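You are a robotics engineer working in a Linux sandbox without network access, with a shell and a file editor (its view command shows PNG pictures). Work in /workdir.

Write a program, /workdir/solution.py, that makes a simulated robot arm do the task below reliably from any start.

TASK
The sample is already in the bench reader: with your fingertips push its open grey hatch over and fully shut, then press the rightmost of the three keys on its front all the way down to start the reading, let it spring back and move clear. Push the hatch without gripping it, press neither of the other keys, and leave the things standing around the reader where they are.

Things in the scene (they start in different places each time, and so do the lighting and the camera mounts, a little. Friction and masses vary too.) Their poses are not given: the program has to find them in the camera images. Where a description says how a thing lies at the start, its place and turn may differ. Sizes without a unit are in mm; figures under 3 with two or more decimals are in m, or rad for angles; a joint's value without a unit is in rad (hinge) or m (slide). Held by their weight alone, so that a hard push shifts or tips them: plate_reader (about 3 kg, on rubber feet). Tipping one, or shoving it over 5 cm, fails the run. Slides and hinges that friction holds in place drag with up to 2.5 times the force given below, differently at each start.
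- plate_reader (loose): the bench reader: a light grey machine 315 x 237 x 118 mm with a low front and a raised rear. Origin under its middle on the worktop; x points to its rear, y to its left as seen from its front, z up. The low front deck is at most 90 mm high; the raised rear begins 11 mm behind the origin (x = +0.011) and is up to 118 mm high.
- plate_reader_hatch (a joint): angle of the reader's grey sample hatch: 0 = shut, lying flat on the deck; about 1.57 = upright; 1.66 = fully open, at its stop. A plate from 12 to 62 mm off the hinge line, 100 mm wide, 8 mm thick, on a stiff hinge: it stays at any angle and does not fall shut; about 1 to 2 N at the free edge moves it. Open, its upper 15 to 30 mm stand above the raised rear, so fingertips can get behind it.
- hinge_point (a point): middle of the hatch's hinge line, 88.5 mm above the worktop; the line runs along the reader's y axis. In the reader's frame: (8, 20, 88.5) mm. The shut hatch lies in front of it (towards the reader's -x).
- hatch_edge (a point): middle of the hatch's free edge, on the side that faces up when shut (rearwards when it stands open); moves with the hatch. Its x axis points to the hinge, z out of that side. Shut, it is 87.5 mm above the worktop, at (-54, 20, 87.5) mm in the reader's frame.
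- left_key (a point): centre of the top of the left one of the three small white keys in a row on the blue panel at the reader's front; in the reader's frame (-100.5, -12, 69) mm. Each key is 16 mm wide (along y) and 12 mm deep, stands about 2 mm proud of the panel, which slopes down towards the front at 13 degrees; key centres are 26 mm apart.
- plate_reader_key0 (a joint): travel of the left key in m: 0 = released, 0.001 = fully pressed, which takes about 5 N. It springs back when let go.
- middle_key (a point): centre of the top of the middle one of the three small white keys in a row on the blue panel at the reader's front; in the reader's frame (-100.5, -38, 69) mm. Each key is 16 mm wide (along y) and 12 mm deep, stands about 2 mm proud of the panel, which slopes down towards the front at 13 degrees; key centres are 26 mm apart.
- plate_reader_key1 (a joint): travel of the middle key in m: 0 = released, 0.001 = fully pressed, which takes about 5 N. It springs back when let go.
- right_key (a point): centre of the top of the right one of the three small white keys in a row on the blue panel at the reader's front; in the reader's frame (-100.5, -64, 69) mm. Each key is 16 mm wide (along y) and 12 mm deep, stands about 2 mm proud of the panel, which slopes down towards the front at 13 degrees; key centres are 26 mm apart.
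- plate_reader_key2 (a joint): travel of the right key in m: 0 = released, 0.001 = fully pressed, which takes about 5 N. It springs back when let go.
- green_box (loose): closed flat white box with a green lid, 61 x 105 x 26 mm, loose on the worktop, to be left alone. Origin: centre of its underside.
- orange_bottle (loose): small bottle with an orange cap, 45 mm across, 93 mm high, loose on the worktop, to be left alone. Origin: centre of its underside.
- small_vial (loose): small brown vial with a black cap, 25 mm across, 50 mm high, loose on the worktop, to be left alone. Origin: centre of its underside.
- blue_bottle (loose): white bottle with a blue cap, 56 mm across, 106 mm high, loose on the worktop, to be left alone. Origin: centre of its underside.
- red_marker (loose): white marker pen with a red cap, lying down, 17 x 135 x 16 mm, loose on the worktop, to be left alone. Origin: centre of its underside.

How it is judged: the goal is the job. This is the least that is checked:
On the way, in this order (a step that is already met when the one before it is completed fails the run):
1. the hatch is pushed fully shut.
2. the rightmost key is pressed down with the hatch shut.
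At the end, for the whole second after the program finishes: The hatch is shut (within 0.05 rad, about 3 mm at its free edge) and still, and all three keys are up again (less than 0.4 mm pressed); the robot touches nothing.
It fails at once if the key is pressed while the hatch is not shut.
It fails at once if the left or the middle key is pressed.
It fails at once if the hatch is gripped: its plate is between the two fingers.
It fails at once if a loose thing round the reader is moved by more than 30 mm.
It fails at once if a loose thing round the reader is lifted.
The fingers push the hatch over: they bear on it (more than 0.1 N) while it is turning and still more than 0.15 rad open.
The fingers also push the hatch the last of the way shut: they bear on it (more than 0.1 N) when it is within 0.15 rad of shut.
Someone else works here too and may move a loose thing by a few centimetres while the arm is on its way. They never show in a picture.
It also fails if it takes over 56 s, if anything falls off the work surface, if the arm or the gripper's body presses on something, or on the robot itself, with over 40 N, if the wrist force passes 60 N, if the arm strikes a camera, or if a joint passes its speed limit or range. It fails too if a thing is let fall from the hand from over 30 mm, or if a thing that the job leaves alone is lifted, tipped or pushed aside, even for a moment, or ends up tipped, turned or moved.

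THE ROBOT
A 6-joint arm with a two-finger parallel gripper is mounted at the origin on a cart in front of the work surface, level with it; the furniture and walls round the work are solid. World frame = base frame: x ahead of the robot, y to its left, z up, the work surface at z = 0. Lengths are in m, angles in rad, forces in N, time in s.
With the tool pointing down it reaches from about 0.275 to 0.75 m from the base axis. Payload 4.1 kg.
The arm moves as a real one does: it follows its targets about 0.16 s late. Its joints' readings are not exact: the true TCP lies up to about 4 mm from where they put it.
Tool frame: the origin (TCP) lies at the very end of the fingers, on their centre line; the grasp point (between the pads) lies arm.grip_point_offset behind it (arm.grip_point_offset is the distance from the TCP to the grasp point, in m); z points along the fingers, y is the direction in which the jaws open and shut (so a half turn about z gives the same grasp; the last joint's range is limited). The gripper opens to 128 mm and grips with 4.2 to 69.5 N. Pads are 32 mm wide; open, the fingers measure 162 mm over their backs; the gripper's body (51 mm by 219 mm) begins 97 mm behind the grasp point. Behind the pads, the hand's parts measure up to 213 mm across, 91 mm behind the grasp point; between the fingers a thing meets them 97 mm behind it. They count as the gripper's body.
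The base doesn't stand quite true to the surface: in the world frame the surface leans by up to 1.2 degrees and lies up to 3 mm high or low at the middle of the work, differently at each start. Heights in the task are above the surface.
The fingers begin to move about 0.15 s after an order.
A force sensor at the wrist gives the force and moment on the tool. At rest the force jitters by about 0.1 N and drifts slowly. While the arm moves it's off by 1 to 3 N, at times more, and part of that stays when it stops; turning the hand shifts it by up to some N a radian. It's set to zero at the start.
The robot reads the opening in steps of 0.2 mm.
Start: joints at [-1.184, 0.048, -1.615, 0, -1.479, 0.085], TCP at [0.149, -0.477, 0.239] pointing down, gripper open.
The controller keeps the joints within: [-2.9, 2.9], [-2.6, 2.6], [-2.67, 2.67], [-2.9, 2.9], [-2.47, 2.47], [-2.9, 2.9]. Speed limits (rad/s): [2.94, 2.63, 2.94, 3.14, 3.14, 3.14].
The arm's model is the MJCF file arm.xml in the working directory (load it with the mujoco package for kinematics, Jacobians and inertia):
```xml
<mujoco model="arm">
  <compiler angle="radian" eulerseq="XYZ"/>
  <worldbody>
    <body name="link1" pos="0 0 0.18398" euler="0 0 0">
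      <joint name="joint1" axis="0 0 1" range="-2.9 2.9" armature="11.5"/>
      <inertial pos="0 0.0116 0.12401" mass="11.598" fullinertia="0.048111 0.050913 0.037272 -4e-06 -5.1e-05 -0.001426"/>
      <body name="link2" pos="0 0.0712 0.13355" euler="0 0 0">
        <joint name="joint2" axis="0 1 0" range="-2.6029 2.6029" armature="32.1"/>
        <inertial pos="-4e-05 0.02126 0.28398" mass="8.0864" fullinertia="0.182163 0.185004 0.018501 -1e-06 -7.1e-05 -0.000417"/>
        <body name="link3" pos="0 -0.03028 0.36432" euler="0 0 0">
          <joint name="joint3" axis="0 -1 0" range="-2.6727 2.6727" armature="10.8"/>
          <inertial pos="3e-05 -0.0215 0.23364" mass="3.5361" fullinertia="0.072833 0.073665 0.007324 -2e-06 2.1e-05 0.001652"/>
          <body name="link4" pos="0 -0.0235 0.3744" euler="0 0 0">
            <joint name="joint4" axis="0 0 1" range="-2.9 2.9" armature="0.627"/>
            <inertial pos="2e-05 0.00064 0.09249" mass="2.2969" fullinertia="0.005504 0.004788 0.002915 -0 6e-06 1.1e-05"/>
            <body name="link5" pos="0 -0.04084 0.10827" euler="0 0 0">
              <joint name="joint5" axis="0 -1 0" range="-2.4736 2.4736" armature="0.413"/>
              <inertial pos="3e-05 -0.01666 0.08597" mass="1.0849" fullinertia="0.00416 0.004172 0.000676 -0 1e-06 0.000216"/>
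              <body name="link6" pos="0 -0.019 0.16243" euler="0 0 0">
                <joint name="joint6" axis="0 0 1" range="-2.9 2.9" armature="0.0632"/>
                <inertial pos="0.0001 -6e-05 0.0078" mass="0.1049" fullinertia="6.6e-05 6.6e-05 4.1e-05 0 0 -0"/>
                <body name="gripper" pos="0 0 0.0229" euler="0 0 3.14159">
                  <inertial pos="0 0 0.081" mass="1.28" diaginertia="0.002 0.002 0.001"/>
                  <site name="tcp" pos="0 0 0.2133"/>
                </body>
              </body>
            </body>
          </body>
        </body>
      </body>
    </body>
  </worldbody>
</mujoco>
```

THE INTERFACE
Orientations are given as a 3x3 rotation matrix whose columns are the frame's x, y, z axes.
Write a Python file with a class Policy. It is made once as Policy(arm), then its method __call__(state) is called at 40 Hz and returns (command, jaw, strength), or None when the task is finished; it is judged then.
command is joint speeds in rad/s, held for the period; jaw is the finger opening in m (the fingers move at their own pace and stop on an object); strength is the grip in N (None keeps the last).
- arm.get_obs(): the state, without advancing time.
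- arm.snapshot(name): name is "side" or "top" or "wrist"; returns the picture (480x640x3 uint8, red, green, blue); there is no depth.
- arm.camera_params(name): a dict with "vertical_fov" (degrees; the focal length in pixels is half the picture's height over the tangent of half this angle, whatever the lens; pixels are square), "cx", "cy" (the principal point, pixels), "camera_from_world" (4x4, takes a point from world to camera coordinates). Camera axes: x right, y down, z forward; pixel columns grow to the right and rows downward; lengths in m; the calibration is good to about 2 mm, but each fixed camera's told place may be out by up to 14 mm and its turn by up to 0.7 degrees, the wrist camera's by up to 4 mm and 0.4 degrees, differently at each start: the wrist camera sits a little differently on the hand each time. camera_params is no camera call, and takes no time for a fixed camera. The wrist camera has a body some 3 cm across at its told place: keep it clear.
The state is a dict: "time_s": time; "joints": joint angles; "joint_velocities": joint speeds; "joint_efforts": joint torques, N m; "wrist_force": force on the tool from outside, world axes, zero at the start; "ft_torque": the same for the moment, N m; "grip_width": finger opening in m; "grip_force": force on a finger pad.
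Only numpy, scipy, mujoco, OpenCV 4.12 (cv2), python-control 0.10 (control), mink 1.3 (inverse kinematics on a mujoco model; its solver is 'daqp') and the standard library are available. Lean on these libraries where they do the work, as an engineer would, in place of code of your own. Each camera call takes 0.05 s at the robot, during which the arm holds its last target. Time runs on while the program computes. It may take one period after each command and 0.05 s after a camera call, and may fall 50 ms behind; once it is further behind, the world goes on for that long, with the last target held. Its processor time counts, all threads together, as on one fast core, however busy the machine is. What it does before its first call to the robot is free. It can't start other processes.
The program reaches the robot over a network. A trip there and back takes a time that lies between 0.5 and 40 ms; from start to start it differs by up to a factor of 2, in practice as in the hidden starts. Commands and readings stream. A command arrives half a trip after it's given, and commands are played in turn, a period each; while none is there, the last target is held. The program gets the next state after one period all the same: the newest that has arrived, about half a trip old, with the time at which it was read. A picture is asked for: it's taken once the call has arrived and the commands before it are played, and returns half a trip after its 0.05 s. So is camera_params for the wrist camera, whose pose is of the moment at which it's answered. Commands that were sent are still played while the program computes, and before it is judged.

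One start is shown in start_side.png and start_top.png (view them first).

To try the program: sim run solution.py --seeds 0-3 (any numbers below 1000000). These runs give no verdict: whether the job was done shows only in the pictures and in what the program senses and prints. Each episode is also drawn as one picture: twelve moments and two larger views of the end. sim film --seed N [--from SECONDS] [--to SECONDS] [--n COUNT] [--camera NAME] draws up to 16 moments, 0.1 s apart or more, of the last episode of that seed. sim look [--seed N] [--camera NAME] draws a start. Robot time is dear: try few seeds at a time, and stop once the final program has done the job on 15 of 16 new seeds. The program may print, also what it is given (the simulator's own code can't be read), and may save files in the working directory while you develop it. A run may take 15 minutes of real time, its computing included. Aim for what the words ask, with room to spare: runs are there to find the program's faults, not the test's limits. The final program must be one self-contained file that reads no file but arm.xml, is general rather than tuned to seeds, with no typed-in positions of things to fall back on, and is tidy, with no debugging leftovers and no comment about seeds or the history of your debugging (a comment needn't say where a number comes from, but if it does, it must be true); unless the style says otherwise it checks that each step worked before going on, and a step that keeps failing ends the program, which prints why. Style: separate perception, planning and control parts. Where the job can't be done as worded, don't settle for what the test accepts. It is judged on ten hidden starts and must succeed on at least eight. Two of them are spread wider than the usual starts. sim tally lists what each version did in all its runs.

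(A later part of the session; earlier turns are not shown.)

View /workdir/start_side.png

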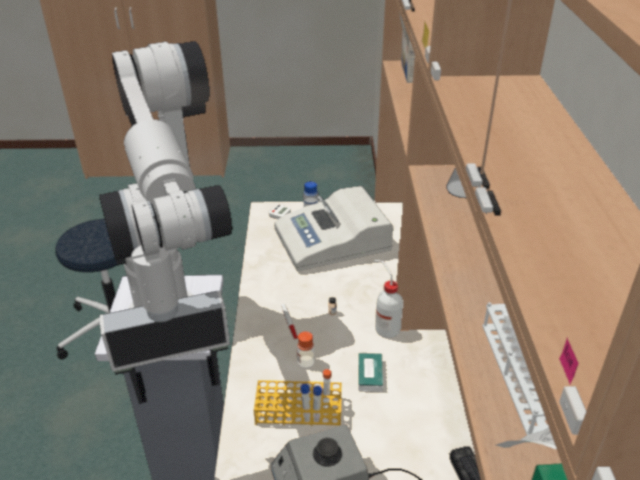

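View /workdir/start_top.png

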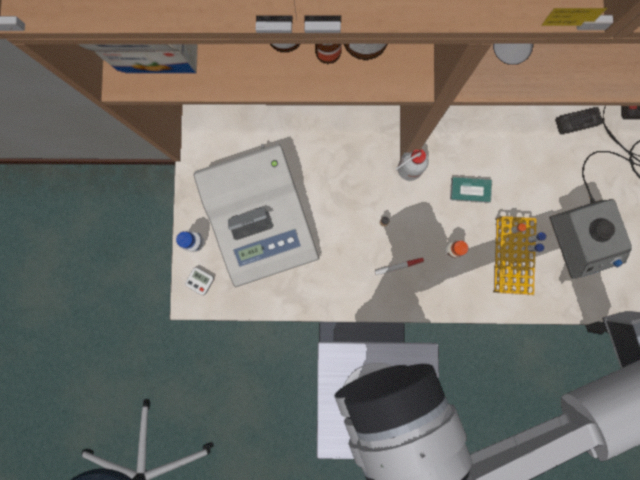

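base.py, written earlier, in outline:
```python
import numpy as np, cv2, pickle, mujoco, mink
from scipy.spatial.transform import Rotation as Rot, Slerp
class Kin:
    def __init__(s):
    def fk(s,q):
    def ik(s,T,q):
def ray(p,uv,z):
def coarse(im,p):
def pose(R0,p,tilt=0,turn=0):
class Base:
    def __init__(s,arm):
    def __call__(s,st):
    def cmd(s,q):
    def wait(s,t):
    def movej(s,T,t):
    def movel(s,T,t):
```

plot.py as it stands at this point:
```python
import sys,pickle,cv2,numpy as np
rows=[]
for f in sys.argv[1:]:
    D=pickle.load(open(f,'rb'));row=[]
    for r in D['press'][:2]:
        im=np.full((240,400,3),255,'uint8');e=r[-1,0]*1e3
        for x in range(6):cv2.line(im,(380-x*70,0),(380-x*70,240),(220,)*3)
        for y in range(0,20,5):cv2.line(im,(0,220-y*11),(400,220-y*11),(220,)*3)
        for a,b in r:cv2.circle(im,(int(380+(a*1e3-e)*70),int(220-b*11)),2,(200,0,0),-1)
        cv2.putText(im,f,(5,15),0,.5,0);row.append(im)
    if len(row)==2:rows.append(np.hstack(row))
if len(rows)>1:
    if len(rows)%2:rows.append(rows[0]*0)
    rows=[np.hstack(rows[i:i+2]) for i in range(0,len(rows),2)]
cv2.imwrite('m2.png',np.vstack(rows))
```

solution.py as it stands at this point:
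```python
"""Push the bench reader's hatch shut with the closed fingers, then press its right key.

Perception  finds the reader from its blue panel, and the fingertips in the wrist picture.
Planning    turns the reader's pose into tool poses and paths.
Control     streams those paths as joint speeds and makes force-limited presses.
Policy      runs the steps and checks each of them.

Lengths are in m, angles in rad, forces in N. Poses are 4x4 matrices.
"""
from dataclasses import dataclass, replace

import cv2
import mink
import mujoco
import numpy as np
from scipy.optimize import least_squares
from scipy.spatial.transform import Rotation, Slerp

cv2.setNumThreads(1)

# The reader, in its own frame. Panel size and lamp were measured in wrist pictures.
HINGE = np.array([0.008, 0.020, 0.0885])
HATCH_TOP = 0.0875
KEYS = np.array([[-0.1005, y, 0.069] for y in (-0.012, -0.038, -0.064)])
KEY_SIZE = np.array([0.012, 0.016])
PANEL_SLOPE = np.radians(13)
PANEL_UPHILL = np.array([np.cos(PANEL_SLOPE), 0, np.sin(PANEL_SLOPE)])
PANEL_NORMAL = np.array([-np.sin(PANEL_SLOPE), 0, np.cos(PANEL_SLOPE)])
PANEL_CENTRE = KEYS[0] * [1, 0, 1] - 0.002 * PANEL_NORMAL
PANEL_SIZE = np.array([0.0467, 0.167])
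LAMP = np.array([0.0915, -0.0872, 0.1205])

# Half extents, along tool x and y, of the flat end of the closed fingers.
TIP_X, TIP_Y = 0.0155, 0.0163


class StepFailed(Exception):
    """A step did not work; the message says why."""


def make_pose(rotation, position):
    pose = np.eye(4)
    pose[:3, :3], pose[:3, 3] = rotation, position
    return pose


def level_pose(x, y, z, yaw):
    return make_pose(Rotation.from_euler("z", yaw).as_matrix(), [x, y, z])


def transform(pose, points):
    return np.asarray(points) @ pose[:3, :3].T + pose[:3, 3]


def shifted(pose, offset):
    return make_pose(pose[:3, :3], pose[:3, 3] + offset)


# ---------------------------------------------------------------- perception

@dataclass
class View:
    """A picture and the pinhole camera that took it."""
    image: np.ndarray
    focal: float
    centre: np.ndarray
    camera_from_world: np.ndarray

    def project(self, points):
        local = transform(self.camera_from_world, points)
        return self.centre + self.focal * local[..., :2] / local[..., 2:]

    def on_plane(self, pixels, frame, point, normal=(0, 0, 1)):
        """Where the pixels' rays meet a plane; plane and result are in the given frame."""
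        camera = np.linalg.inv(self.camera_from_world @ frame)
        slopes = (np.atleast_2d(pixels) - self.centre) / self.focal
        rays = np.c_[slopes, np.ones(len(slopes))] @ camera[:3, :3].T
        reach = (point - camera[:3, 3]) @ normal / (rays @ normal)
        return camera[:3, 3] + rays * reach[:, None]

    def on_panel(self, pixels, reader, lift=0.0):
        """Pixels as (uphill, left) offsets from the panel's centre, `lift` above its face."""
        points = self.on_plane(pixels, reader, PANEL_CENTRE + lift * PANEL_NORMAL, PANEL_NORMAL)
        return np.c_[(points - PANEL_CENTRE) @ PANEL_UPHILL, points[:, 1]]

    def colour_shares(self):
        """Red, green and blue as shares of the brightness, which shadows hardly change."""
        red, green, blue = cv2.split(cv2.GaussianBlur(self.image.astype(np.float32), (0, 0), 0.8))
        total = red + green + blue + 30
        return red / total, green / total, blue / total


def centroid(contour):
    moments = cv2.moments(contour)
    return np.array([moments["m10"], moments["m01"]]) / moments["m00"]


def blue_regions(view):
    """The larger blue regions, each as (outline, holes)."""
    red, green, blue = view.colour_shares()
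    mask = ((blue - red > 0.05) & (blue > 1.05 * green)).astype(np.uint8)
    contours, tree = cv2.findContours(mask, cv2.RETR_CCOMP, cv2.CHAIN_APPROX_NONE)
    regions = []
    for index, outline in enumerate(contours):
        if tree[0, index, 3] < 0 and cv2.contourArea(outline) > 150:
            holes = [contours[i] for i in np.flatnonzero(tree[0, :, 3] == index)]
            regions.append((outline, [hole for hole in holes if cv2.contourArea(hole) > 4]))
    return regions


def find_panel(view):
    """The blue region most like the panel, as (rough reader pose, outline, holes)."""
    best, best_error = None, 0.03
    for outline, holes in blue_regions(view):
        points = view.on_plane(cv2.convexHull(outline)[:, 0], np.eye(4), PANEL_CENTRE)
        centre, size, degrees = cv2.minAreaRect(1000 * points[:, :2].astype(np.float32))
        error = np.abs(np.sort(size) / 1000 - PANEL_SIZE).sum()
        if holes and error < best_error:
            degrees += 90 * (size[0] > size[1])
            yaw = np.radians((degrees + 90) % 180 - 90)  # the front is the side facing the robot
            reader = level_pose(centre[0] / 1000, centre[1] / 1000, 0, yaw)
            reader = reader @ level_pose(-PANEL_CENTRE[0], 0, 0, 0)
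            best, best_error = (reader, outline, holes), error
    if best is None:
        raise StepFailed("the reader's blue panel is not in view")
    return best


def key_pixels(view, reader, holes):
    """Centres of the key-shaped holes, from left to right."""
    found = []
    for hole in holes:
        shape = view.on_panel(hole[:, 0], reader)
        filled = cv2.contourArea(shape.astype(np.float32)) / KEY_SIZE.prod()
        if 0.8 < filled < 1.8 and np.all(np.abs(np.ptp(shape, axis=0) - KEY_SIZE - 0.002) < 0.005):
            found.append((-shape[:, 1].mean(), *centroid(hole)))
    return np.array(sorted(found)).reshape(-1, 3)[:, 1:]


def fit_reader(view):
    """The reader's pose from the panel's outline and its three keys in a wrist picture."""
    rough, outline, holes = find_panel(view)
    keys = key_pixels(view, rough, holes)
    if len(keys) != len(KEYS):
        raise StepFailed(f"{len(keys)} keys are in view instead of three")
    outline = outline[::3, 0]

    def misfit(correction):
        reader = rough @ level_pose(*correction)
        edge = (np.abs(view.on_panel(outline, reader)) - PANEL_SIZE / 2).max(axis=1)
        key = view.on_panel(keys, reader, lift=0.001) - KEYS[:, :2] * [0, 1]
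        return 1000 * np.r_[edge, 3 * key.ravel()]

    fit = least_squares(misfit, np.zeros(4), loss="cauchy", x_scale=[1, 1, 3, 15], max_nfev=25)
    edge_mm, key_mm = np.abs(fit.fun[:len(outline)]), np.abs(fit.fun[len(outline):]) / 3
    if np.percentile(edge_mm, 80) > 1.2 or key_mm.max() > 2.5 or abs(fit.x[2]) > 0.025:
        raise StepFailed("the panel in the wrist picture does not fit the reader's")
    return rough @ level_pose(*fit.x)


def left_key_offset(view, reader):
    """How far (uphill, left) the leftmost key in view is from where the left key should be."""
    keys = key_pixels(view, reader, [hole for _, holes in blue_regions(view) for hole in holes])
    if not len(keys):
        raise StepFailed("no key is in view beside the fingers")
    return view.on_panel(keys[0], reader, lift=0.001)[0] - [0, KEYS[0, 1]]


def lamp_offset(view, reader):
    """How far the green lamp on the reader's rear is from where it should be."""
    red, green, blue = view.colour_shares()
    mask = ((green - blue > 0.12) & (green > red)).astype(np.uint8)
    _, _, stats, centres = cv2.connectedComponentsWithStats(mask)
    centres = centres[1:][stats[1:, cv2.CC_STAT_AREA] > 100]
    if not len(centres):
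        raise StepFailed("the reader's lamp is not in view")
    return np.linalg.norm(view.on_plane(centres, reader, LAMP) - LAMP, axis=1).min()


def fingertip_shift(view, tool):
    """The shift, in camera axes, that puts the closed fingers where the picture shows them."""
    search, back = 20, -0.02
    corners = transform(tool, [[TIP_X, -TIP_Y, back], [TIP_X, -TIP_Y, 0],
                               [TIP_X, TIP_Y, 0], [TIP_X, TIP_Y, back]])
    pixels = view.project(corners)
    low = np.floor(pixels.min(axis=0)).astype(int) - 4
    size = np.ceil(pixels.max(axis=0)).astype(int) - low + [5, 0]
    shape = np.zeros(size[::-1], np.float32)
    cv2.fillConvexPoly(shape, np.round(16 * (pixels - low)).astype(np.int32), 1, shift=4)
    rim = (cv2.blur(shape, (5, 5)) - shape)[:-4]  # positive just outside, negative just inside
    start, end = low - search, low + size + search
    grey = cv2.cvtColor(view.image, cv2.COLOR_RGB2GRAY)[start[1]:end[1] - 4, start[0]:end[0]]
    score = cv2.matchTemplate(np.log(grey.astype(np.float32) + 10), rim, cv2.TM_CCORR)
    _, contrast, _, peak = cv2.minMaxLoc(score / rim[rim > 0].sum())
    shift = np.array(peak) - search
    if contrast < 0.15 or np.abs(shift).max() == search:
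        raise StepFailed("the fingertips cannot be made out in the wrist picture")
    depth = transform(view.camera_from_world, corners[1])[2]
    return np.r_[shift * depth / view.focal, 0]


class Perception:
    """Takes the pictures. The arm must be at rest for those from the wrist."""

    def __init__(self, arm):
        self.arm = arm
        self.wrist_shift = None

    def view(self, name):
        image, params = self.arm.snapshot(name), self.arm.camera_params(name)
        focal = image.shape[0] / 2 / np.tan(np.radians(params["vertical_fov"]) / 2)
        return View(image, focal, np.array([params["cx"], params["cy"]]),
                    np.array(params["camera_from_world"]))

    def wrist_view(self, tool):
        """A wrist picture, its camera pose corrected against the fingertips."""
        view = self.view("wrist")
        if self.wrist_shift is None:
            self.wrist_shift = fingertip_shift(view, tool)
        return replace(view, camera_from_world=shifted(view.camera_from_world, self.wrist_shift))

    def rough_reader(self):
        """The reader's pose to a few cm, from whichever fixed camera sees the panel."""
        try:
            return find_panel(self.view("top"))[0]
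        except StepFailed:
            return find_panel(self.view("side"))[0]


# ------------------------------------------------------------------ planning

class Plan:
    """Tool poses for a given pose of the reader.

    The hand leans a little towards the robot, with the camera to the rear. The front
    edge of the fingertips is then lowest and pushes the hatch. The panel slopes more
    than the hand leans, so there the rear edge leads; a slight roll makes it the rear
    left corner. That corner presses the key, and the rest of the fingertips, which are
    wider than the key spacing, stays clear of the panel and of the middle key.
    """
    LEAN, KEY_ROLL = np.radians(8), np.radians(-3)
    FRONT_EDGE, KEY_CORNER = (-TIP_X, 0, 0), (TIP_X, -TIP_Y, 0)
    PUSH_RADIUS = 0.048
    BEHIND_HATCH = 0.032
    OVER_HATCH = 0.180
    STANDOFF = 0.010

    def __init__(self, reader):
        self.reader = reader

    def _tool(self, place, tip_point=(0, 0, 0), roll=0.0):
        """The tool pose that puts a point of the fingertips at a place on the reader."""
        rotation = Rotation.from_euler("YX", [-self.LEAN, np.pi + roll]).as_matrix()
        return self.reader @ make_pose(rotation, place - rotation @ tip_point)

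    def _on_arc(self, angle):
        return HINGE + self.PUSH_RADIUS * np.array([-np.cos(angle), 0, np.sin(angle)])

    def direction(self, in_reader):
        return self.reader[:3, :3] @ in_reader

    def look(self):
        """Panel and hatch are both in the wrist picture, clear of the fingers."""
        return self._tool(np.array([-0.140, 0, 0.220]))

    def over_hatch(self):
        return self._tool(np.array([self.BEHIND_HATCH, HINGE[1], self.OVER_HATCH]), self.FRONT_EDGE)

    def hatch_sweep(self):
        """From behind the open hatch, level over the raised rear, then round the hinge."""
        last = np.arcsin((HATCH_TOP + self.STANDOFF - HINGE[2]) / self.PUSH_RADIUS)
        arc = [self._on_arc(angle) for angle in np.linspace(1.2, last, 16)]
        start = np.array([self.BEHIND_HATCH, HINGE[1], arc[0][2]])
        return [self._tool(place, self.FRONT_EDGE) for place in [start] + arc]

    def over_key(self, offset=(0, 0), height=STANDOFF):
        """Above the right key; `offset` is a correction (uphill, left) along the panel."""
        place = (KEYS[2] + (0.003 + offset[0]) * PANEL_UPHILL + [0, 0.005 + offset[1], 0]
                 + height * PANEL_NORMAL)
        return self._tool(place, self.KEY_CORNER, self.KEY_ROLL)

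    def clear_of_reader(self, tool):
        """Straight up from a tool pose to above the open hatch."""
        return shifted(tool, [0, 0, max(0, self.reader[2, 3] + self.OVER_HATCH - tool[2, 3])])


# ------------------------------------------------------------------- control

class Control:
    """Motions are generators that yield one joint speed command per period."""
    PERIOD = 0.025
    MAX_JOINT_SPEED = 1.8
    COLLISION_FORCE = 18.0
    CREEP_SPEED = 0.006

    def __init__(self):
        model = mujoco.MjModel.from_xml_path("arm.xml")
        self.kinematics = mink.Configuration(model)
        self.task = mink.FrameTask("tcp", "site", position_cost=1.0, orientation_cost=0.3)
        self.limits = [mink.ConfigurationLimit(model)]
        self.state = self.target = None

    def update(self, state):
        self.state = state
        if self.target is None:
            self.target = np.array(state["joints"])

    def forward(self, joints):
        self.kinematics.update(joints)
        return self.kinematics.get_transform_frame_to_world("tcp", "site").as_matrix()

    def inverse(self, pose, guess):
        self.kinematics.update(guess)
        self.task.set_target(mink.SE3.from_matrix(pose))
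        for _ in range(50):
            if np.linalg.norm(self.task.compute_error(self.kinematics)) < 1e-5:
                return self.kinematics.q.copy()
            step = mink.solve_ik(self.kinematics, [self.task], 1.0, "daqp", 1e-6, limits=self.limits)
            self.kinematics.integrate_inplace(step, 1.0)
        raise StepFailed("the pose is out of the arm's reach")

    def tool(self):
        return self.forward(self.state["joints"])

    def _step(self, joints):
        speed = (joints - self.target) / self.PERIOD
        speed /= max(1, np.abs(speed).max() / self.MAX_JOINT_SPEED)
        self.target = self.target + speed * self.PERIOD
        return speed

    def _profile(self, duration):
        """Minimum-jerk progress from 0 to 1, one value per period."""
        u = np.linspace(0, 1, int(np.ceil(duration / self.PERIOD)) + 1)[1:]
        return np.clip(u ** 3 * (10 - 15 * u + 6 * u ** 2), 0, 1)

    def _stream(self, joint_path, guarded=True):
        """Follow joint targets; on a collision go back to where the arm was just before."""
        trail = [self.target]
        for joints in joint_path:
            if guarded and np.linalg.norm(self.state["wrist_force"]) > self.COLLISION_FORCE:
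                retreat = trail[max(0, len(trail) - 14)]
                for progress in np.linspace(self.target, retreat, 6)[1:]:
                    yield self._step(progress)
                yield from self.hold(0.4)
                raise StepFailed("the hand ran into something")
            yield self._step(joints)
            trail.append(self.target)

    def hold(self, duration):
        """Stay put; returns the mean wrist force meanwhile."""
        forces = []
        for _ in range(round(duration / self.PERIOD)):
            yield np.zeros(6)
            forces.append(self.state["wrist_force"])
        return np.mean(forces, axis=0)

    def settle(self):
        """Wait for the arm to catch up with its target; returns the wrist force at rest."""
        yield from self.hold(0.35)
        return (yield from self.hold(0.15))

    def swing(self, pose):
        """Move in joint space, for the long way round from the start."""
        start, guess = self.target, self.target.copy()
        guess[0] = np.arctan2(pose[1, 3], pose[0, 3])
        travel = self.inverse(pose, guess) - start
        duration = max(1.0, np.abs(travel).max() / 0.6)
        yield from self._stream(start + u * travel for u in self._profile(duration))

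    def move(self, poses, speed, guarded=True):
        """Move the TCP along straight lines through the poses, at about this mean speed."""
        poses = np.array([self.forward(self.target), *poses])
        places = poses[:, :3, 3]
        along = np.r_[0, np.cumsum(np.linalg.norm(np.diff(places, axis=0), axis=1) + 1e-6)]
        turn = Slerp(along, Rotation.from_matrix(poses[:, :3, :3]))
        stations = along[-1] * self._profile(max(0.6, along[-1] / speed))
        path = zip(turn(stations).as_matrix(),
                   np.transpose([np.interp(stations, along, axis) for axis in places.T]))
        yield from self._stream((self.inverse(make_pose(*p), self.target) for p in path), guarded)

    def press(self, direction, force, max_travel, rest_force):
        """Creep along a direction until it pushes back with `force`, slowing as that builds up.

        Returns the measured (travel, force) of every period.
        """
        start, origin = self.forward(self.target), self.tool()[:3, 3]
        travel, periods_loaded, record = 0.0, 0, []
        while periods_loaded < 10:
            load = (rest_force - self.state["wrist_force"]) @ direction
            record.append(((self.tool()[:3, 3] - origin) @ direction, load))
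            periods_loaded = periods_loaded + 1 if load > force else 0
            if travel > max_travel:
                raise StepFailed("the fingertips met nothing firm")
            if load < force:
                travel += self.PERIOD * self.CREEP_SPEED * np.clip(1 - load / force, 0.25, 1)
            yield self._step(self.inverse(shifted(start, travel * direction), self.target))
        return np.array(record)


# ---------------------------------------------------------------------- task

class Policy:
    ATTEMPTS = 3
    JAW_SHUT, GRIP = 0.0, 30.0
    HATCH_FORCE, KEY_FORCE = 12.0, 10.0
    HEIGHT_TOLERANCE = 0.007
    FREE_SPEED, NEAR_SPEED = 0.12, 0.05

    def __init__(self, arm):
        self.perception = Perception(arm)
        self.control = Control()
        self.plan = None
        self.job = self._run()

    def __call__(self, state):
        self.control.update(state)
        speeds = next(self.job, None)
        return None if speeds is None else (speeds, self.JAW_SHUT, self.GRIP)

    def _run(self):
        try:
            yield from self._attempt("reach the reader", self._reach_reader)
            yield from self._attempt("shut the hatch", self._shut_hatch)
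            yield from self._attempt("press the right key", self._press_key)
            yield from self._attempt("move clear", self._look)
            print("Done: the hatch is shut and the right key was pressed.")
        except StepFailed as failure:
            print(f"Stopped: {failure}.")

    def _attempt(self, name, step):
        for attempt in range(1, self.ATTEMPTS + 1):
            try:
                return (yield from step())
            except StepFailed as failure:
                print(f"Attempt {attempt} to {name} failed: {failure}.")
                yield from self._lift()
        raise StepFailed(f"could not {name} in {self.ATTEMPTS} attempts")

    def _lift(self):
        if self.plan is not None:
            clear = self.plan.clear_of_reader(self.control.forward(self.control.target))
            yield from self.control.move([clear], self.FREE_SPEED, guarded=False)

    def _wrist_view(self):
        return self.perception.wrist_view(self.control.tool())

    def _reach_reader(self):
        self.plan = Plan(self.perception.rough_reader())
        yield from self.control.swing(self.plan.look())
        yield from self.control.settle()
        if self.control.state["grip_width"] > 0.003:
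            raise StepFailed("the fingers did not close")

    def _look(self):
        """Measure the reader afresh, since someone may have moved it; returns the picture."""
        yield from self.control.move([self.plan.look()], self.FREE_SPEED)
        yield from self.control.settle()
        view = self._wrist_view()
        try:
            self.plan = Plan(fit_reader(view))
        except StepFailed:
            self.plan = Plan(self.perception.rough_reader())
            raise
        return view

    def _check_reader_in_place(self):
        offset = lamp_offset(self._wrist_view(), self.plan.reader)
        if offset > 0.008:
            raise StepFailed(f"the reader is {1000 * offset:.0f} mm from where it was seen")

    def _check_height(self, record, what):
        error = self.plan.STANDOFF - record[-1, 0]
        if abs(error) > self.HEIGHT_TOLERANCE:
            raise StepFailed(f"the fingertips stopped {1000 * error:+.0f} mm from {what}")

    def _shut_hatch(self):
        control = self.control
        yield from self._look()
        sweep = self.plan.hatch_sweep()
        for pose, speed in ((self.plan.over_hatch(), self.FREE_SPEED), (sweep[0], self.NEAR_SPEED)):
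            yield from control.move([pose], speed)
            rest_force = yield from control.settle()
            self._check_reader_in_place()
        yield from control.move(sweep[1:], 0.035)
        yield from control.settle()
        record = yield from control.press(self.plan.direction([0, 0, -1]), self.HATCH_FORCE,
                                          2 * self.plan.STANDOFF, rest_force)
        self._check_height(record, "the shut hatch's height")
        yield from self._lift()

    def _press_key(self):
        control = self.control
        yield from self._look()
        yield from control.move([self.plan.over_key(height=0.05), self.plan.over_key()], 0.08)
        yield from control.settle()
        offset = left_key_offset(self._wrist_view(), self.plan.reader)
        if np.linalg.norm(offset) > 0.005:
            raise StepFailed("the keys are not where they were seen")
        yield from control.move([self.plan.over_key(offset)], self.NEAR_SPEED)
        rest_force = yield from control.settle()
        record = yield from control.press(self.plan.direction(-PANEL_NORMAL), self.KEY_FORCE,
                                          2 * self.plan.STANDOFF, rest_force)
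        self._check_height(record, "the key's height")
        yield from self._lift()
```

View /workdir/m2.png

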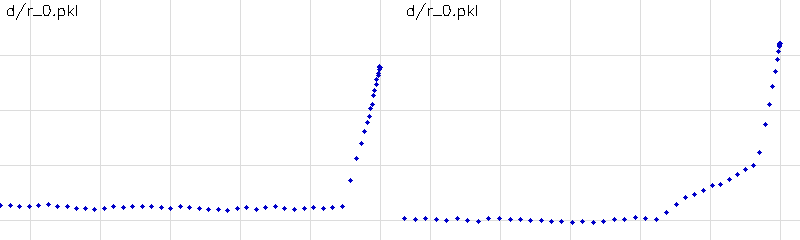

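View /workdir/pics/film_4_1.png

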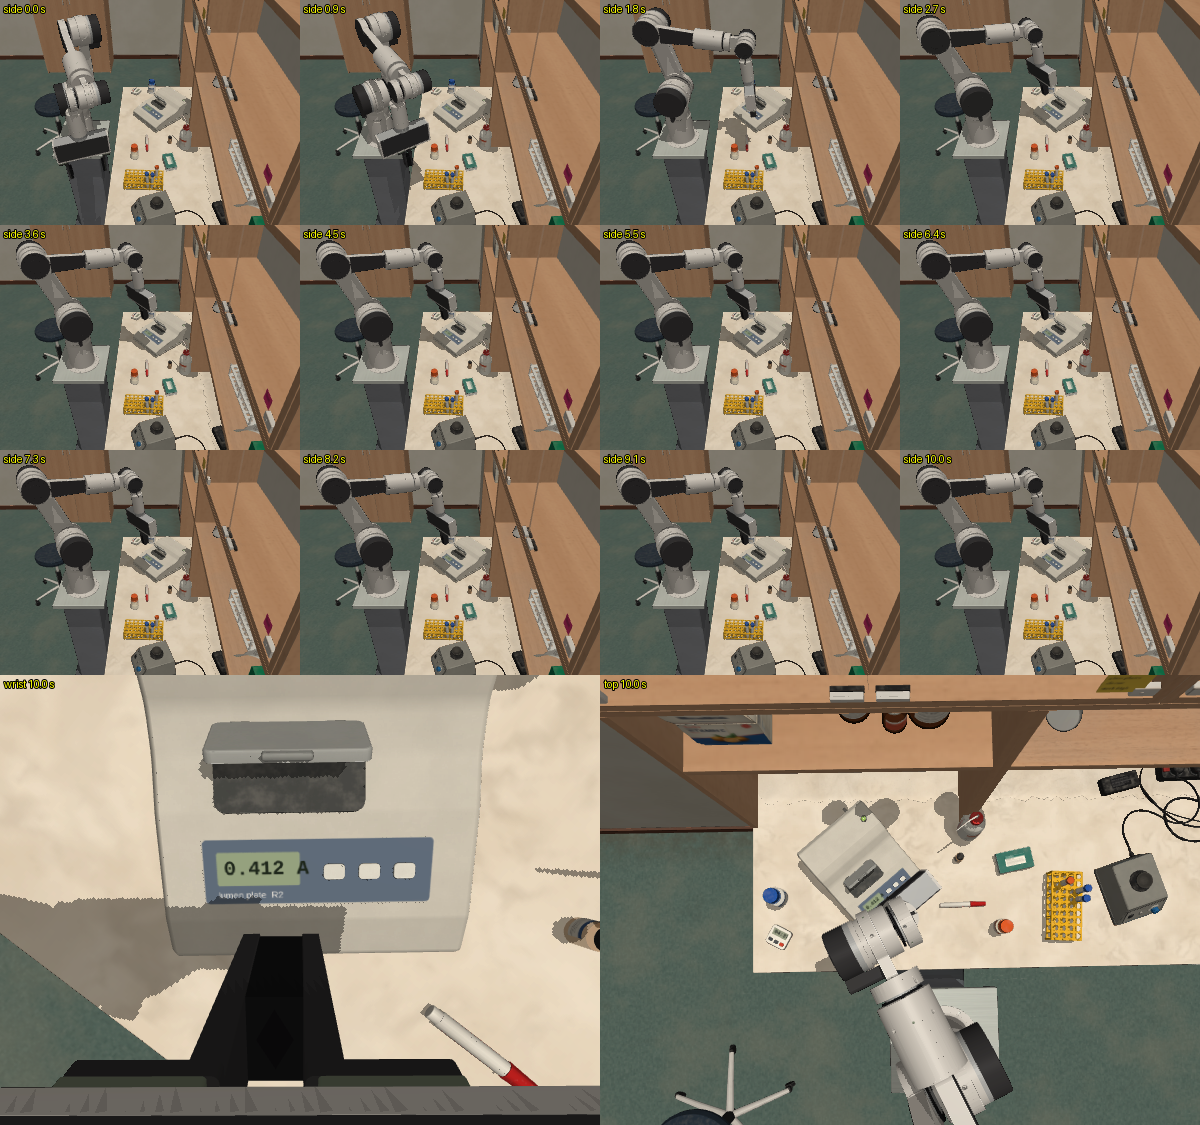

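```bash
cd /workdir; python - <<'E'
s=open('solution.py').read()
a=s.index('    def colour_shares');b=s.index('def key_pixels')
s=s[:a]+'''    def colour_share(self, weights):
        """A mix of red, green and blue over the brightness, which shadows hardly change."""
        smooth = cv2.GaussianBlur(self.image.astype(np.float32), (0, 0), 0.8)
        return cv2.transform(smooth, np.float32([weights])) / (cv2.transform(smooth, np.ones((1, 3))) + 30)

    def blueness(self):
        return np.clip(self.colour_share([-1, 0, 1]), -0.1, 0.25)


def centroid(contour):
    moments = cv2.moments(contour)
    return np.array([moments["m10"], moments["m01"]]) / moments["m00"]


def panel_template(cell):
    """How blue the panel and the deck round it are, on a grid of (uphill, left) cells."""
    fine = 4
    shape = 2 * np.ceil((PANEL_SIZE / 2 + 0.010) / cell).astype(int) + 1
    grid = (np.moveaxis(np.indices(shape * fine), 0, -1) - (shape * fine - 1) / 2) * cell / fine

    def inside(centre, size):
        return np.all(np.abs(grid - centre) < size / 2, axis=-1)

    blue = inside([0, 0], PANEL_SIZE) & ~inside(DISPLAY_CENTRE, DISPLAY_SIZE)
    for key in KEYS:
        blue &= ~inside([0, key[1]], KEY_SIZE)
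    return cv2.resize(blue.astype(np.float32), shape[::-1], interpolation=cv2.INTER_AREA)


def match_panel(view, area, radius, turns):
    """Search round the origin of `area` for the panel; returns (correlation, rough reader pose)."""
    cell = 0.004
    template, blueness = panel_template(cell), view.blueness()
    size = int(2 * radius / cell)
    cells = np.float32([[0, 0], [size, 0], [size, size], [0, size]])
    corners = np.c_[cells[:, ::-1] * cell - radius, np.full(4, PANEL_CENTRE[2])]
    grain = np.random.default_rng(0).normal(0, 0.01, (size, size)).astype(np.float32)
    matches = []
    for turn in turns:
        frame = area @ level_pose(0, 0, 0, turn)
        warp = cv2.getPerspectiveTransform(np.float32(view.project(transform(frame, corners))), cells)
        flat = cv2.warpPerspective(blueness, warp, (size, size)) + grain  # keeps plain areas from scoring
        _, score, _, peak = cv2.minMaxLoc(cv2.matchTemplate(flat, template, cv2.TM_CCOEFF_NORMED))
        x, y = (np.array(peak[::-1]) + np.array(template.shape) // 2) * cell - radius
        matches.append((score, frame @ level_pose(x - PANEL_CENTRE[0], y, 0, 0)))
    return max(matches, key=lambda match: match[0])


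def panel_contours(view, reader):
    """The outline of the blue region where the panel should be, and the holes in it."""
    blueness = ((view.blueness() + 0.1) * 700).astype(np.uint8)
    reach = (PANEL_SIZE / 2 + 0.015) * np.array([[1, 1], [1, -1], [-1, -1], [-1, 1]])
    corners = PANEL_CENTRE + reach @ [PANEL_UPHILL, [0, 1, 0]]
    near = cv2.fillConvexPoly(np.zeros_like(blueness), np.int32(view.project(transform(reader, corners))), 1)
    level, _ = cv2.threshold(blueness[near > 0], 0, 1, cv2.THRESH_OTSU)
    contours, tree = cv2.findContours(near * (blueness > level), cv2.RETR_CCOMP, cv2.CHAIN_APPROX_NONE)
    if not contours:
        raise StepFailed("the reader's blue panel is not in view")
    largest = np.argmax([cv2.contourArea(contour) for contour in contours])
    return contours[largest], [contours[i] for i in np.flatnonzero(tree[0, :, 3] == largest)]


'''+s[b:]
s=s.replace('''def fit_reader(view):
    """The reader's pose from the panel's outline and its three keys in a wrist picture."""
    rough, outline, holes = find_panel(view)
''','''def fit_reader(view, expected):
    """The reader's pose from the panel's outline and its three keys in a wrist picture."""
    area = expected @ level_pose(PANEL_CENTRE[0], 0, 0, 0)
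    _, rough = match_panel(view, area, 0.17, np.radians(np.arange(-24, 25, 3)))
    outline, holes = panel_contours(view, rough)
''')
s=s.replace("[hole for _, holes in blue_regions(view) for hole in holes])","panel_contours(view, reader)[1])")
s=s.replace('''    red, green, blue = view.colour_shares()
    mask = ((green - blue > 0.12) & (green > red)).astype(np.uint8)
''','''    greenness = view.colour_share([-0.5, 1, -0.5])
    mask = (greenness > np.median(greenness) + 0.07).astype(np.uint8)
''')
s=s.replace('''def fingertip_shift''','''def hatch_shade(view, reader):
    """Brightness just inside the sample well's front and sides over that of the deck outside.

    The open well is much darker than the deck; the hatch that covers it is not.
    """
    grey = cv2.blur(cv2.cvtColor(view.image, cv2.COLOR_RGB2GRAY).astype(np.float32), (5, 5))

    def rim(margin):
        front, half_width = HATCH_FRONT - margin, HATCH_WIDTH / 2 + margin
        points = [(x, HINGE[1] + side * half_width) for x in np.linspace(-0.045, -0.030, 6) for side in (-1, 1)]
        points += [(front, HINGE[1] + side * y) for y in np.linspace(0.022, 0.040, 5) for side in (-1, 1)]
        pixels = view.project(transform(reader, np.c_[points, np.full(len(points), HATCH_TOP)]))
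        return cv2.remap(grey, np.float32([pixels]), None, cv2.INTER_LINEAR) + 1

    return np.median(rim(-0.007) / rim(0.011))


def key_stroke(record):
    """From a press's (travel, force) record: how far the key gave before it bottomed out."""
    travel, load = record.T
    load = load - np.median(load[:len(load) // 2])
    touch = np.flatnonzero(load < 0.7)[-1]
    travel, load = travel[touch:], np.maximum.accumulate(load[touch:])
    firm, full = np.interp([0.75 * load[-1], load[-1]], load, travel)
    elastic = 4 * (full - firm)  # what the arm and the fingertips give over the whole load
    return full - np.interp(0.7, load, travel) - elastic


def fingertip_shift''')
a=s.index('        """The reader\'s pose to a few cm');b=s.index('# ------------------------------------------------------------------ planning')
s=s[:a]+'''        """The reader's pose to a few cm, from whichever fixed camera sees the panel."""
        ahead = level_pose(0.45, 0, 0, 0)  # middle of the arm's reach
        for name in ("top", "side"):
            score, reader = match_panel(self.view(name), ahead, 0.6, np.radians(np.arange(-80, 81, 5)))
            if score > 0.7:
                return reader
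        raise StepFailed("neither fixed camera sees the reader's blue panel")


'''+s[b:]
s=s.replace("Panel size and lamp were","Panel, display and lamp were")
s=s.replace("HATCH_TOP = 0.0875","HATCH_TOP, HATCH_FRONT, HATCH_WIDTH = 0.0875, -0.054, 0.100")
s=s.replace("LAMP = ","DISPLAY_CENTRE, DISPLAY_SIZE = np.array([0.001, 0.043]), np.array([0.026, 0.062])\nLAMP = ")
s=s.replace("fit_reader(view))","fit_reader(view, self.plan.reader))")
s=s.replace("STANDOFF = 0.010","STANDOFF = 0.012").replace("HEIGHT_TOLERANCE = 0.007","HEIGHT_TOLERANCE = 0.009")
s=s.replace('''        self._check_height(record, "the shut hatch's height")
        yield from self._lift()
''','''        self._check_height(record, "the shut hatch's height")
        yield from self._lift()
        yield from self._look_at_shut_hatch()
''')
s=s.replace('''        yield from self._look()
        yield from control.move([self.plan.over_key(h''','''        yield from self._look_at_shut_hatch()
        yield from control.move([self.plan.over_key(h''')
s=s.replace('''        self._check_height(record, "the key's height")
''','''        self._check_height(record, "the key's height")
        if key_stroke(record) < 0.0005:
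            raise StepFailed("the key did not give and then bottom out")
''')
s=s.replace('"move clear", self._look)','"move clear", self._look_at_shut_hatch)')
s=s.replace('''    def _check_reader_in_place''','''    def _look_at_shut_hatch(self):
        view = yield from self._look()
        if hatch_shade(view, self.plan.reader) < 0.55:
            raise StepFailed("the hatch does not cover the sample well")

    def _check_reader_in_place''')
open('solution.py','w').write(s)
E
cat > off.py <<'E'
import glob,pickle,time;from solution import *
np.set_printoptions(precision=4,suppress=True,linewidth=150)
R,S,L=pickle.load(open(glob.glob('d/e_*.pkl')[0],'rb'))
def V(s):p=s['p'];return View(s['im'],240/np.tan(np.radians(p['vertical_fov'])/2),np.array([p['cx'],p['cy']]),p['camera_from_world'])
sh=lambda T:np.r_[T[:3,3]*1e3,np.degrees(np.arctan2(T[1,0],T[0,0]))].round(1)
M=lambda v:match_panel(v,level_pose(.45,0,0,0),.6,np.radians(np.arange(-80,81,5)))
for s in S:
    v=V(s)
    try:
        t=time.process_time()
        if s['cam']!='wrist':sc,T=M(v);print(s['tag'],s['cam'],round(sc,2),sh(T),time.process_time()-t);continue
        if s['tag']=='v4':print(lamp_offset(v,rd))
        if s['tag']=='v5':print(left_key_offset(v,rd))
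        if s['tag'] in('hi','v0','v1'):rd=fit_reader(v,R);print(s['tag'],sh(rd),time.process_time()-t,hatch_shade(v,rd))
    except StepFailed as e:print(s['tag'],s['cam'],e)
top=V([s for s in S if s['cam']=='top'][0])
for i in range(1,13):
    v=replace(top,image=cv2.imread(f'pics/look_{i}.png')[...,::-1].copy());sc,T=M(v)
    v.image[150:300,190:370]=200;print(i,round(sc,2),sh(T),'without',round(M(v)[0],2))
D=pickle.load(open('d/r_0.pkl','rb'));print([key_stroke(r) for r in D['press']])
for n,i,r in D['ev']:
    if n=='fit_reader':v=View(**D['views'][i][1]);T=fit_reader(v,r);print(sh(T),hatch_shade(v,T))
E
python off.py
```

```text
start side 0.83 [467.3 244.8   0.   15. ] 0.05991242000000008
start top 0.9 [486.9 233.5   0.   15. ] 0.0616305800000001
hi [474.5 231.7   9.9  16.5] 0.020721659999999975 0.4145441
hi top 0.54 [290.1 -40.    0.    0. ] 0.06506542999999998
hi side 0.83 [467.3 244.8   0.   15. ] 0.058351199999999936
v0 [475.  232.   10.4  16.5] 0.019503690000000073 0.41250858
v0 side 0.83 [467.3 244.8   0.   15. ] 0.061298940000000135
v1 [474.8 231.7   9.   16.4] 0.01857130000000007 0.4145047
v1 side 0.83 [467.3 244.8   0.   15. ] 0.05954159000000003
v2 side 0.83 [467.3 244.8   0.   15. ] 0.061533250000000095
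v3 side 0.83 [467.3 244.8   0.   15. ] 0.05896420999999985
0.0020823313353806423
v4 side 0.83 [467.3 244.8   0.   15. ] 0.06077083000000005
[-0.0007 -0.0009]
v5 side 0.7 [467.3 244.8   0.   15. ] 0.06013409000000003
v6 side 0.83 [467.3 244.8   0.   15. ] 0.058417440000000154
end top 0.82 [486.9 233.5   0.   15. ] 0.057185770000000025
1 0.9 [486.9 233.5   0.   15. ] without 0.54
2 0.93 [540.3 253.3   0.   40. ] without 0.53
3 0.9 [527.2 279.2   0.   20. ] without 0.52
4 0.89 [471.5 298.8   0.   30. ] without 0.56
5 0.87 [448.5 334.7   0.   25. ] without 0.65
6 0.89 [527. 261.   0.  25.] without 0.51
7 0.91 [501.6 249.1   0.   25. ] without 0.54
8 0.89 [549.4 300.1   0.   20. ] without 0.54
9 0.88 [503.4 384.1   0.   35. ] without 0.51
10 0.88 [549.6 304.1   0.   35. ] without 0.55
11 0.92 [591.6 314.    0.   35. ] without 0.55
12 0.91 [512.1 232.    0.   15. ] without 0.54
[np.float64(8.444708489780545e-05), np.float64(0.0011777639448961544)]
[474.4 231.6  10.1  16.4] 0.41528243
[474.5 231.6  11.1  16.4] 0.8687265
[474.3 231.4   9.6  16.3] 0.8709198
```

```bash
cd /workdir; python - <<'E'
import cv2,numpy as np
a=cv2.imread('d/a_side.png')[0:480,360:640];b=cv2.imread('d/a_top.png')[0:240,60:560]
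a=cv2.resize(a,None,fx=2,fy=2);b=cv2.resize(b,None,fx=2,fy=2)
cv2.imwrite('m.png',np.hstack([a,np.vstack([b,b*0])]))
E
```

View /workdir/m.png

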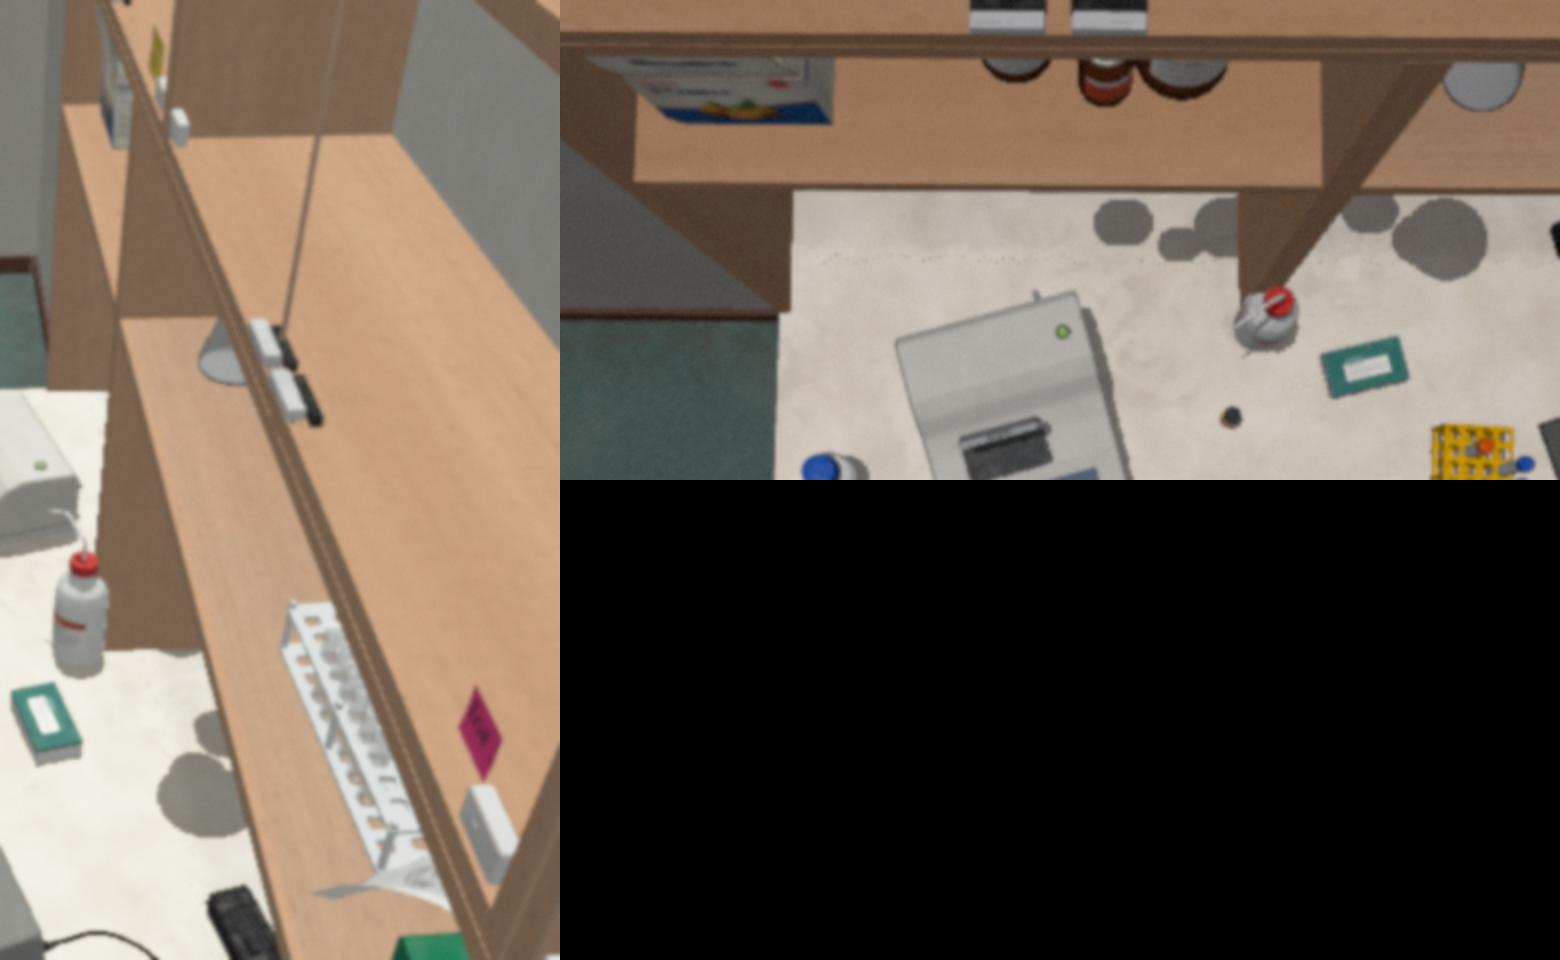

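```bash
cd /workdir; python - <<'E'
from base import *
o=pickle.load(open('d/a.pkl','rb'))
for a,b in (((97.5,90),(391.5,52.5)),((462,93),(420.5,159.5)),((176,156),(384,194))):
    A=[];B=[]
    for p,uv in((o['top'][1],a),(o['side'][1],b)):
        p0,p1=ray(p,np.array(uv,float),0)[0],ray(p,np.array(uv,float),.5)[0];d=(p1-p0)/np.linalg.norm(p1-p0);M=np.eye(3)-np.outer(d,d);A.append(M);B.append(M@p0)
    print(np.linalg.lstsq(np.vstack(A),np.hstack(B))[:2])
import solution as S
c=S.Control()
for r in ((.59,.314,0,.61),(.63,.3,0,.3)):
  for lean in (8,20,28):
    S.Plan.LEAN=np.radians(lean);P=S.Plan(S.level_pose(*r))
    for T in (P.over_hatch(),P.hatch_sweep()[0]):
        q=c.inverse(T,np.array([.6,0,-1.6,0,-1.4,0]));d=c.kinematics.data
        print(lean,'tcp',T[:3,3],'cam',S.transform(T,[.079,0,-.193]),'body',S.transform(T,[.025,.11,-.19]),'z.45',S.transform(T,[0,0,-(.45-T[2,3])/np.cos(S.Plan.LEAN)]),'j5',d.body('link5').xpos)
E
```

```text
(array([0.6415, 0.5319, 0.522 ]), array([0.0002]))
(array([ 0.639 , -0.1028,  0.5123]), array([0.0001]))
(array([0.635 , 0.5344, 0.0279]), array([0.0001]))
8 tcp [0.6174 0.3575 0.1822] cam [0.6595 0.3869 0.3843] body [0.679  0.2664 0.3738] z.45 [0.5865 0.336  0.45  ] j5 [0.5614 0.3416 0.577 ]
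8 tcp [0.6174 0.3575 0.1354] cam [0.6595 0.3869 0.3375] body [0.679  0.2664 0.327 ] z.45 [0.5811 0.3322 0.45  ] j5 [0.5614 0.3416 0.5302]
20 tcp [0.6167 0.3571 0.1853] cam [0.6235 0.3618 0.3937] body [0.6457 0.2431 0.3724] z.45 [0.5377 0.3019 0.45  ] j5 [0.4946 0.2949 0.5601]
20 tcp [0.6167 0.3571 0.1385] cam [0.6235 0.3618 0.3469] body [0.6457 0.2431 0.3256] z.45 [0.5238 0.2921 0.45  ] j5 [0.4946 0.2949 0.5134]
28 tcp [0.616  0.3566 0.1873] cam [0.5989 0.3446 0.3948] body [0.624  0.2279 0.3668] z.45 [0.5015 0.2765 0.45  ] j5 [0.4524 0.2654 0.5397]
28 tcp [0.616  0.3566 0.1405] cam [0.5989 0.3446 0.348 ] body [0.624  0.2279 0.32  ] z.45 [0.4811 0.2623 0.45  ] j5 [0.4524 0.2654 0.4929]
8 tcp [0.6693 0.3331 0.1822] cam [0.7184 0.3483 0.3843] body [0.7002 0.2275 0.3738] z.45 [0.6334 0.322  0.45  ] j5 [0.6066 0.333  0.5763]
8 tcp [0.6693 0.3331 0.1354] cam [0.7184 0.3483 0.3375] body [0.7002 0.2275 0.327 ] z.45 [0.6271 0.32   0.45  ] j5 [0.6065 0.333  0.5295]
20 tcp [0.6686 0.3329 0.1853] cam [0.6764 0.3353 0.3937] body [0.6614 0.2155 0.3724] z.45 [0.5765 0.3044 0.45  ] j5 [0.5278 0.3083 0.5579]
20 tcp [0.6686 0.3329 0.1385] cam [0.6764 0.3353 0.3469] body [0.6614 0.2155 0.3256] z.45 [0.5603 0.2994 0.45  ] j5 [0.5277 0.3082 0.5111]
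28 tcp [0.6677 0.3326 0.1873] cam [0.6478 0.3264 0.3948] body [0.6361 0.2077 0.3668] z.45 [0.5343 0.2913 0.45  ] j5 [0.4777 0.2923 0.5359]
28 tcp [0.6677 0.3326 0.1405] cam [0.6478 0.3264 0.348 ] body [0.6361 0.2077 0.32  ] z.45 [0.5105 0.284  0.45  ] j5 [0.4774 0.292  0.4889]
```

```bash
cd /workdir; python - <<'E'
s=open('solution.py').read()
a=s.index('    The hand leans a little');b=s.index('    FRONT_EDGE, KEY_CORNER')
s=s[:a]+'''    The hand leans towards the robot, with the camera to the rear. At the hatch this keeps
    the wrist away from the shelves, and the front edge of the fingertips does the pushing.
    At the keys it leans less than the panel slopes and is rolled slightly, so the rear
    left corner leads. That corner presses the key, and the rest of the fingertips, which
    are wider than the key spacing, stays clear of the panel and of the middle key.
    """
    HATCH_LEAN, PANEL_LEAN, KEY_ROLL = np.radians([20, 8, -3])
'''+s[b:]
s=s.replace("def _tool(self, place, tip_point","def _tool(self, place, lean, tip_point").replace("-self.LEAN","-lean")
s=s.replace("self._tool(np.array([-0.140, 0, 0.220]))","self._tool(np.array([-0.140, 0, 0.220]), self.PANEL_LEAN)")
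s=s.replace("        return self._tool(np.array([self.BEHIND_HATCH, HINGE[1], self.OVER_HATCH]), self.FRONT_EDGE)","        place = np.array([self.BEHIND_HATCH, HINGE[1], self.OVER_HATCH])\n        return self._tool(place, self.HATCH_LEAN, self.FRONT_EDGE)")
s=s.replace("self._tool(place, self.FRONT_EDGE)","self._tool(place, self.HATCH_LEAN, self.FRONT_EDGE)").replace("self._tool(place, self.KEY_CORNER","self._tool(place, self.PANEL_LEAN, self.KEY_CORNER")
s=s.replace("BEHIND_HATCH = 0.032","BEHIND_HATCH = 0.040").replace("< 0.55:","< 0.62:")
open('solution.py','w').write(s)
E
rm d/r_0.pkl; cat solution.py wrap.py > dbg.py; for s in 1 8 10 11; do sim run dbg.py --seeds $s; done; python plot.py $(ls -tr d/r_*.pkl)
```

View /workdir/m2.png

```text
seed 1: ran (29.58 s, 0.07 s of it while the program computed)
  peaks (forces smoothed over 0.04 s; joint_speed as a share of its limit): {'wrist_N': 16.42, 'joint_speed': 0.38}
  printed:
      4.5 fingertip_shift [-2.8  4.   0. ]
      4.5 fit_reader [508.1 228.    5.6  40.5]
      6.6 lamp_offset 1.5
      8.1 lamp_offset 2.3
      press end mm 17.16 start F 1.1 peak 14.0
      17.5 fit_reader [507.7 227.6   6.   40.5]
      17.5 hatch_shade 0.87228966
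      18.7 fit_reader [508.  227.4   5.8  40.3]
      18.7 hatch_shade 0.87222666
      21.4 left_key_offset [ 0.9 -1. ]
      press end mm 17.66 start F 0.1 peak 15.6
      25.9 key_stroke 0.0011334033773206242
      28.2 fit_reader [507.9 227.8   5.9  40.5]
      28.2 hatch_shade 0.87143886
    Done: the hatch is shut and the right key was pressed.
      id 49354
seed 1 drawn, picture: /workdir/pics/film_5_1.png
1 run
seed 8: ran (29.91 s, 0.07 s of it while the program computed)
  peaks (forces smoothed over 0.04 s; joint_speed as a share of its limit): {'wrist_N': 15.78, 'joint_speed': 0.38}
  printed:
      4.9 fingertip_shift [-1.2  3.6  0. ]
      4.9 fit_reader [498.4 362.7   5.1  35.9]
      7.2 lamp_offset 2.5
      8.7 lamp_offset 3.4
      press end mm 17.27 start F 0.9 peak 13.6
      18.1 fit_reader [498.4 362.6   4.8  35.9]
      18.1 hatch_shade 0.8890534
      19.2 fit_reader [498.5 362.6   4.8  35.9]
      19.2 hatch_shade 0.8867459
      21.9 left_key_offset [0.8 0.5]
      press end mm 16.79 start F -0.1 peak 15.4
      26.3 key_stroke 0.0011680272961410356
      28.6 fit_reader [498.6 362.8   6.   35.9]
      28.6 hatch_shade 0.88936704
    Done: the hatch is shut and the right key was pressed.
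      id 75339
seed 8 drawn, picture: /workdir/pics/film_6_8.png
1 run
seed 10: ran (29.07 s, 0.07 s of it while the program computed)
  peaks (forces smoothed over 0.04 s; joint_speed as a share of its limit): {'wrist_N': 16.12, 'joint_speed': 0.38}
  printed:
      4.5 fingertip_shift [-2.4  4.   0. ]
      4.5 fit_reader [577.3 274.2   4.6  33.5]
      6.8 lamp_offset 1.7
      8.3 lamp_offset 2.1
      press end mm 14.93 start F 1.3 peak 13.5
      17.3 fit_reader [577.  274.    4.3  33.5]
      17.3 hatch_shade 0.8571626
      18.5 fit_reader [577.2 274.    5.1  33.4]
      18.5 hatch_shade 0.8567865
      21.1 left_key_offset [ 0.6 -1.4]
      press end mm 16.1 start F -0.1 peak 13.8
      25.5 key_stroke 0.0011563078323228032
      27.7 fit_reader [577.2 274.1   4.5  33.5]
      27.7 hatch_shade 0.85880107
    Done: the hatch is shut and the right key was pressed.
      id 76722
seed 10 drawn, picture: /workdir/pics/film_7_10.png
1 run
seed 11: ran (28.75 s, 0.07 s of it while the program computed)
  peaks (forces smoothed over 0.04 s; joint_speed as a share of its limit): {'wrist_N': 16.61, 'joint_speed': 0.38}
  printed:
      4.8 fingertip_shift [2.  4.8 0. ]
      4.8 fit_reader [519.1 222.4  -0.1  16.5]
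      7.1 lamp_offset 1.9
      8.6 lamp_offset 2.8
      press end mm 14.1 start F 1.1 peak 13.9
      17.4 fit_reader [519.4 222.1   0.2  16.3]
      17.4 hatch_shade 0.8867434
      18.6 fit_reader [519.3 222.1  -0.2  16.4]
      18.6 hatch_shade 0.8855265
      21.2 left_key_offset [0.6 0.8]
      press end mm 13.92 start F 0.1 peak 16.2
      25.2 key_stroke 0.0011644670989151562
      27.4 fit_reader [519.4 222.1  -0.4  16.3]
      27.4 hatch_shade 0.890648
    Done: the hatch is shut and the right key was pressed.
      id 44230
seed 11 drawn, picture: /workdir/pics/film_8_11.png
1 run
```

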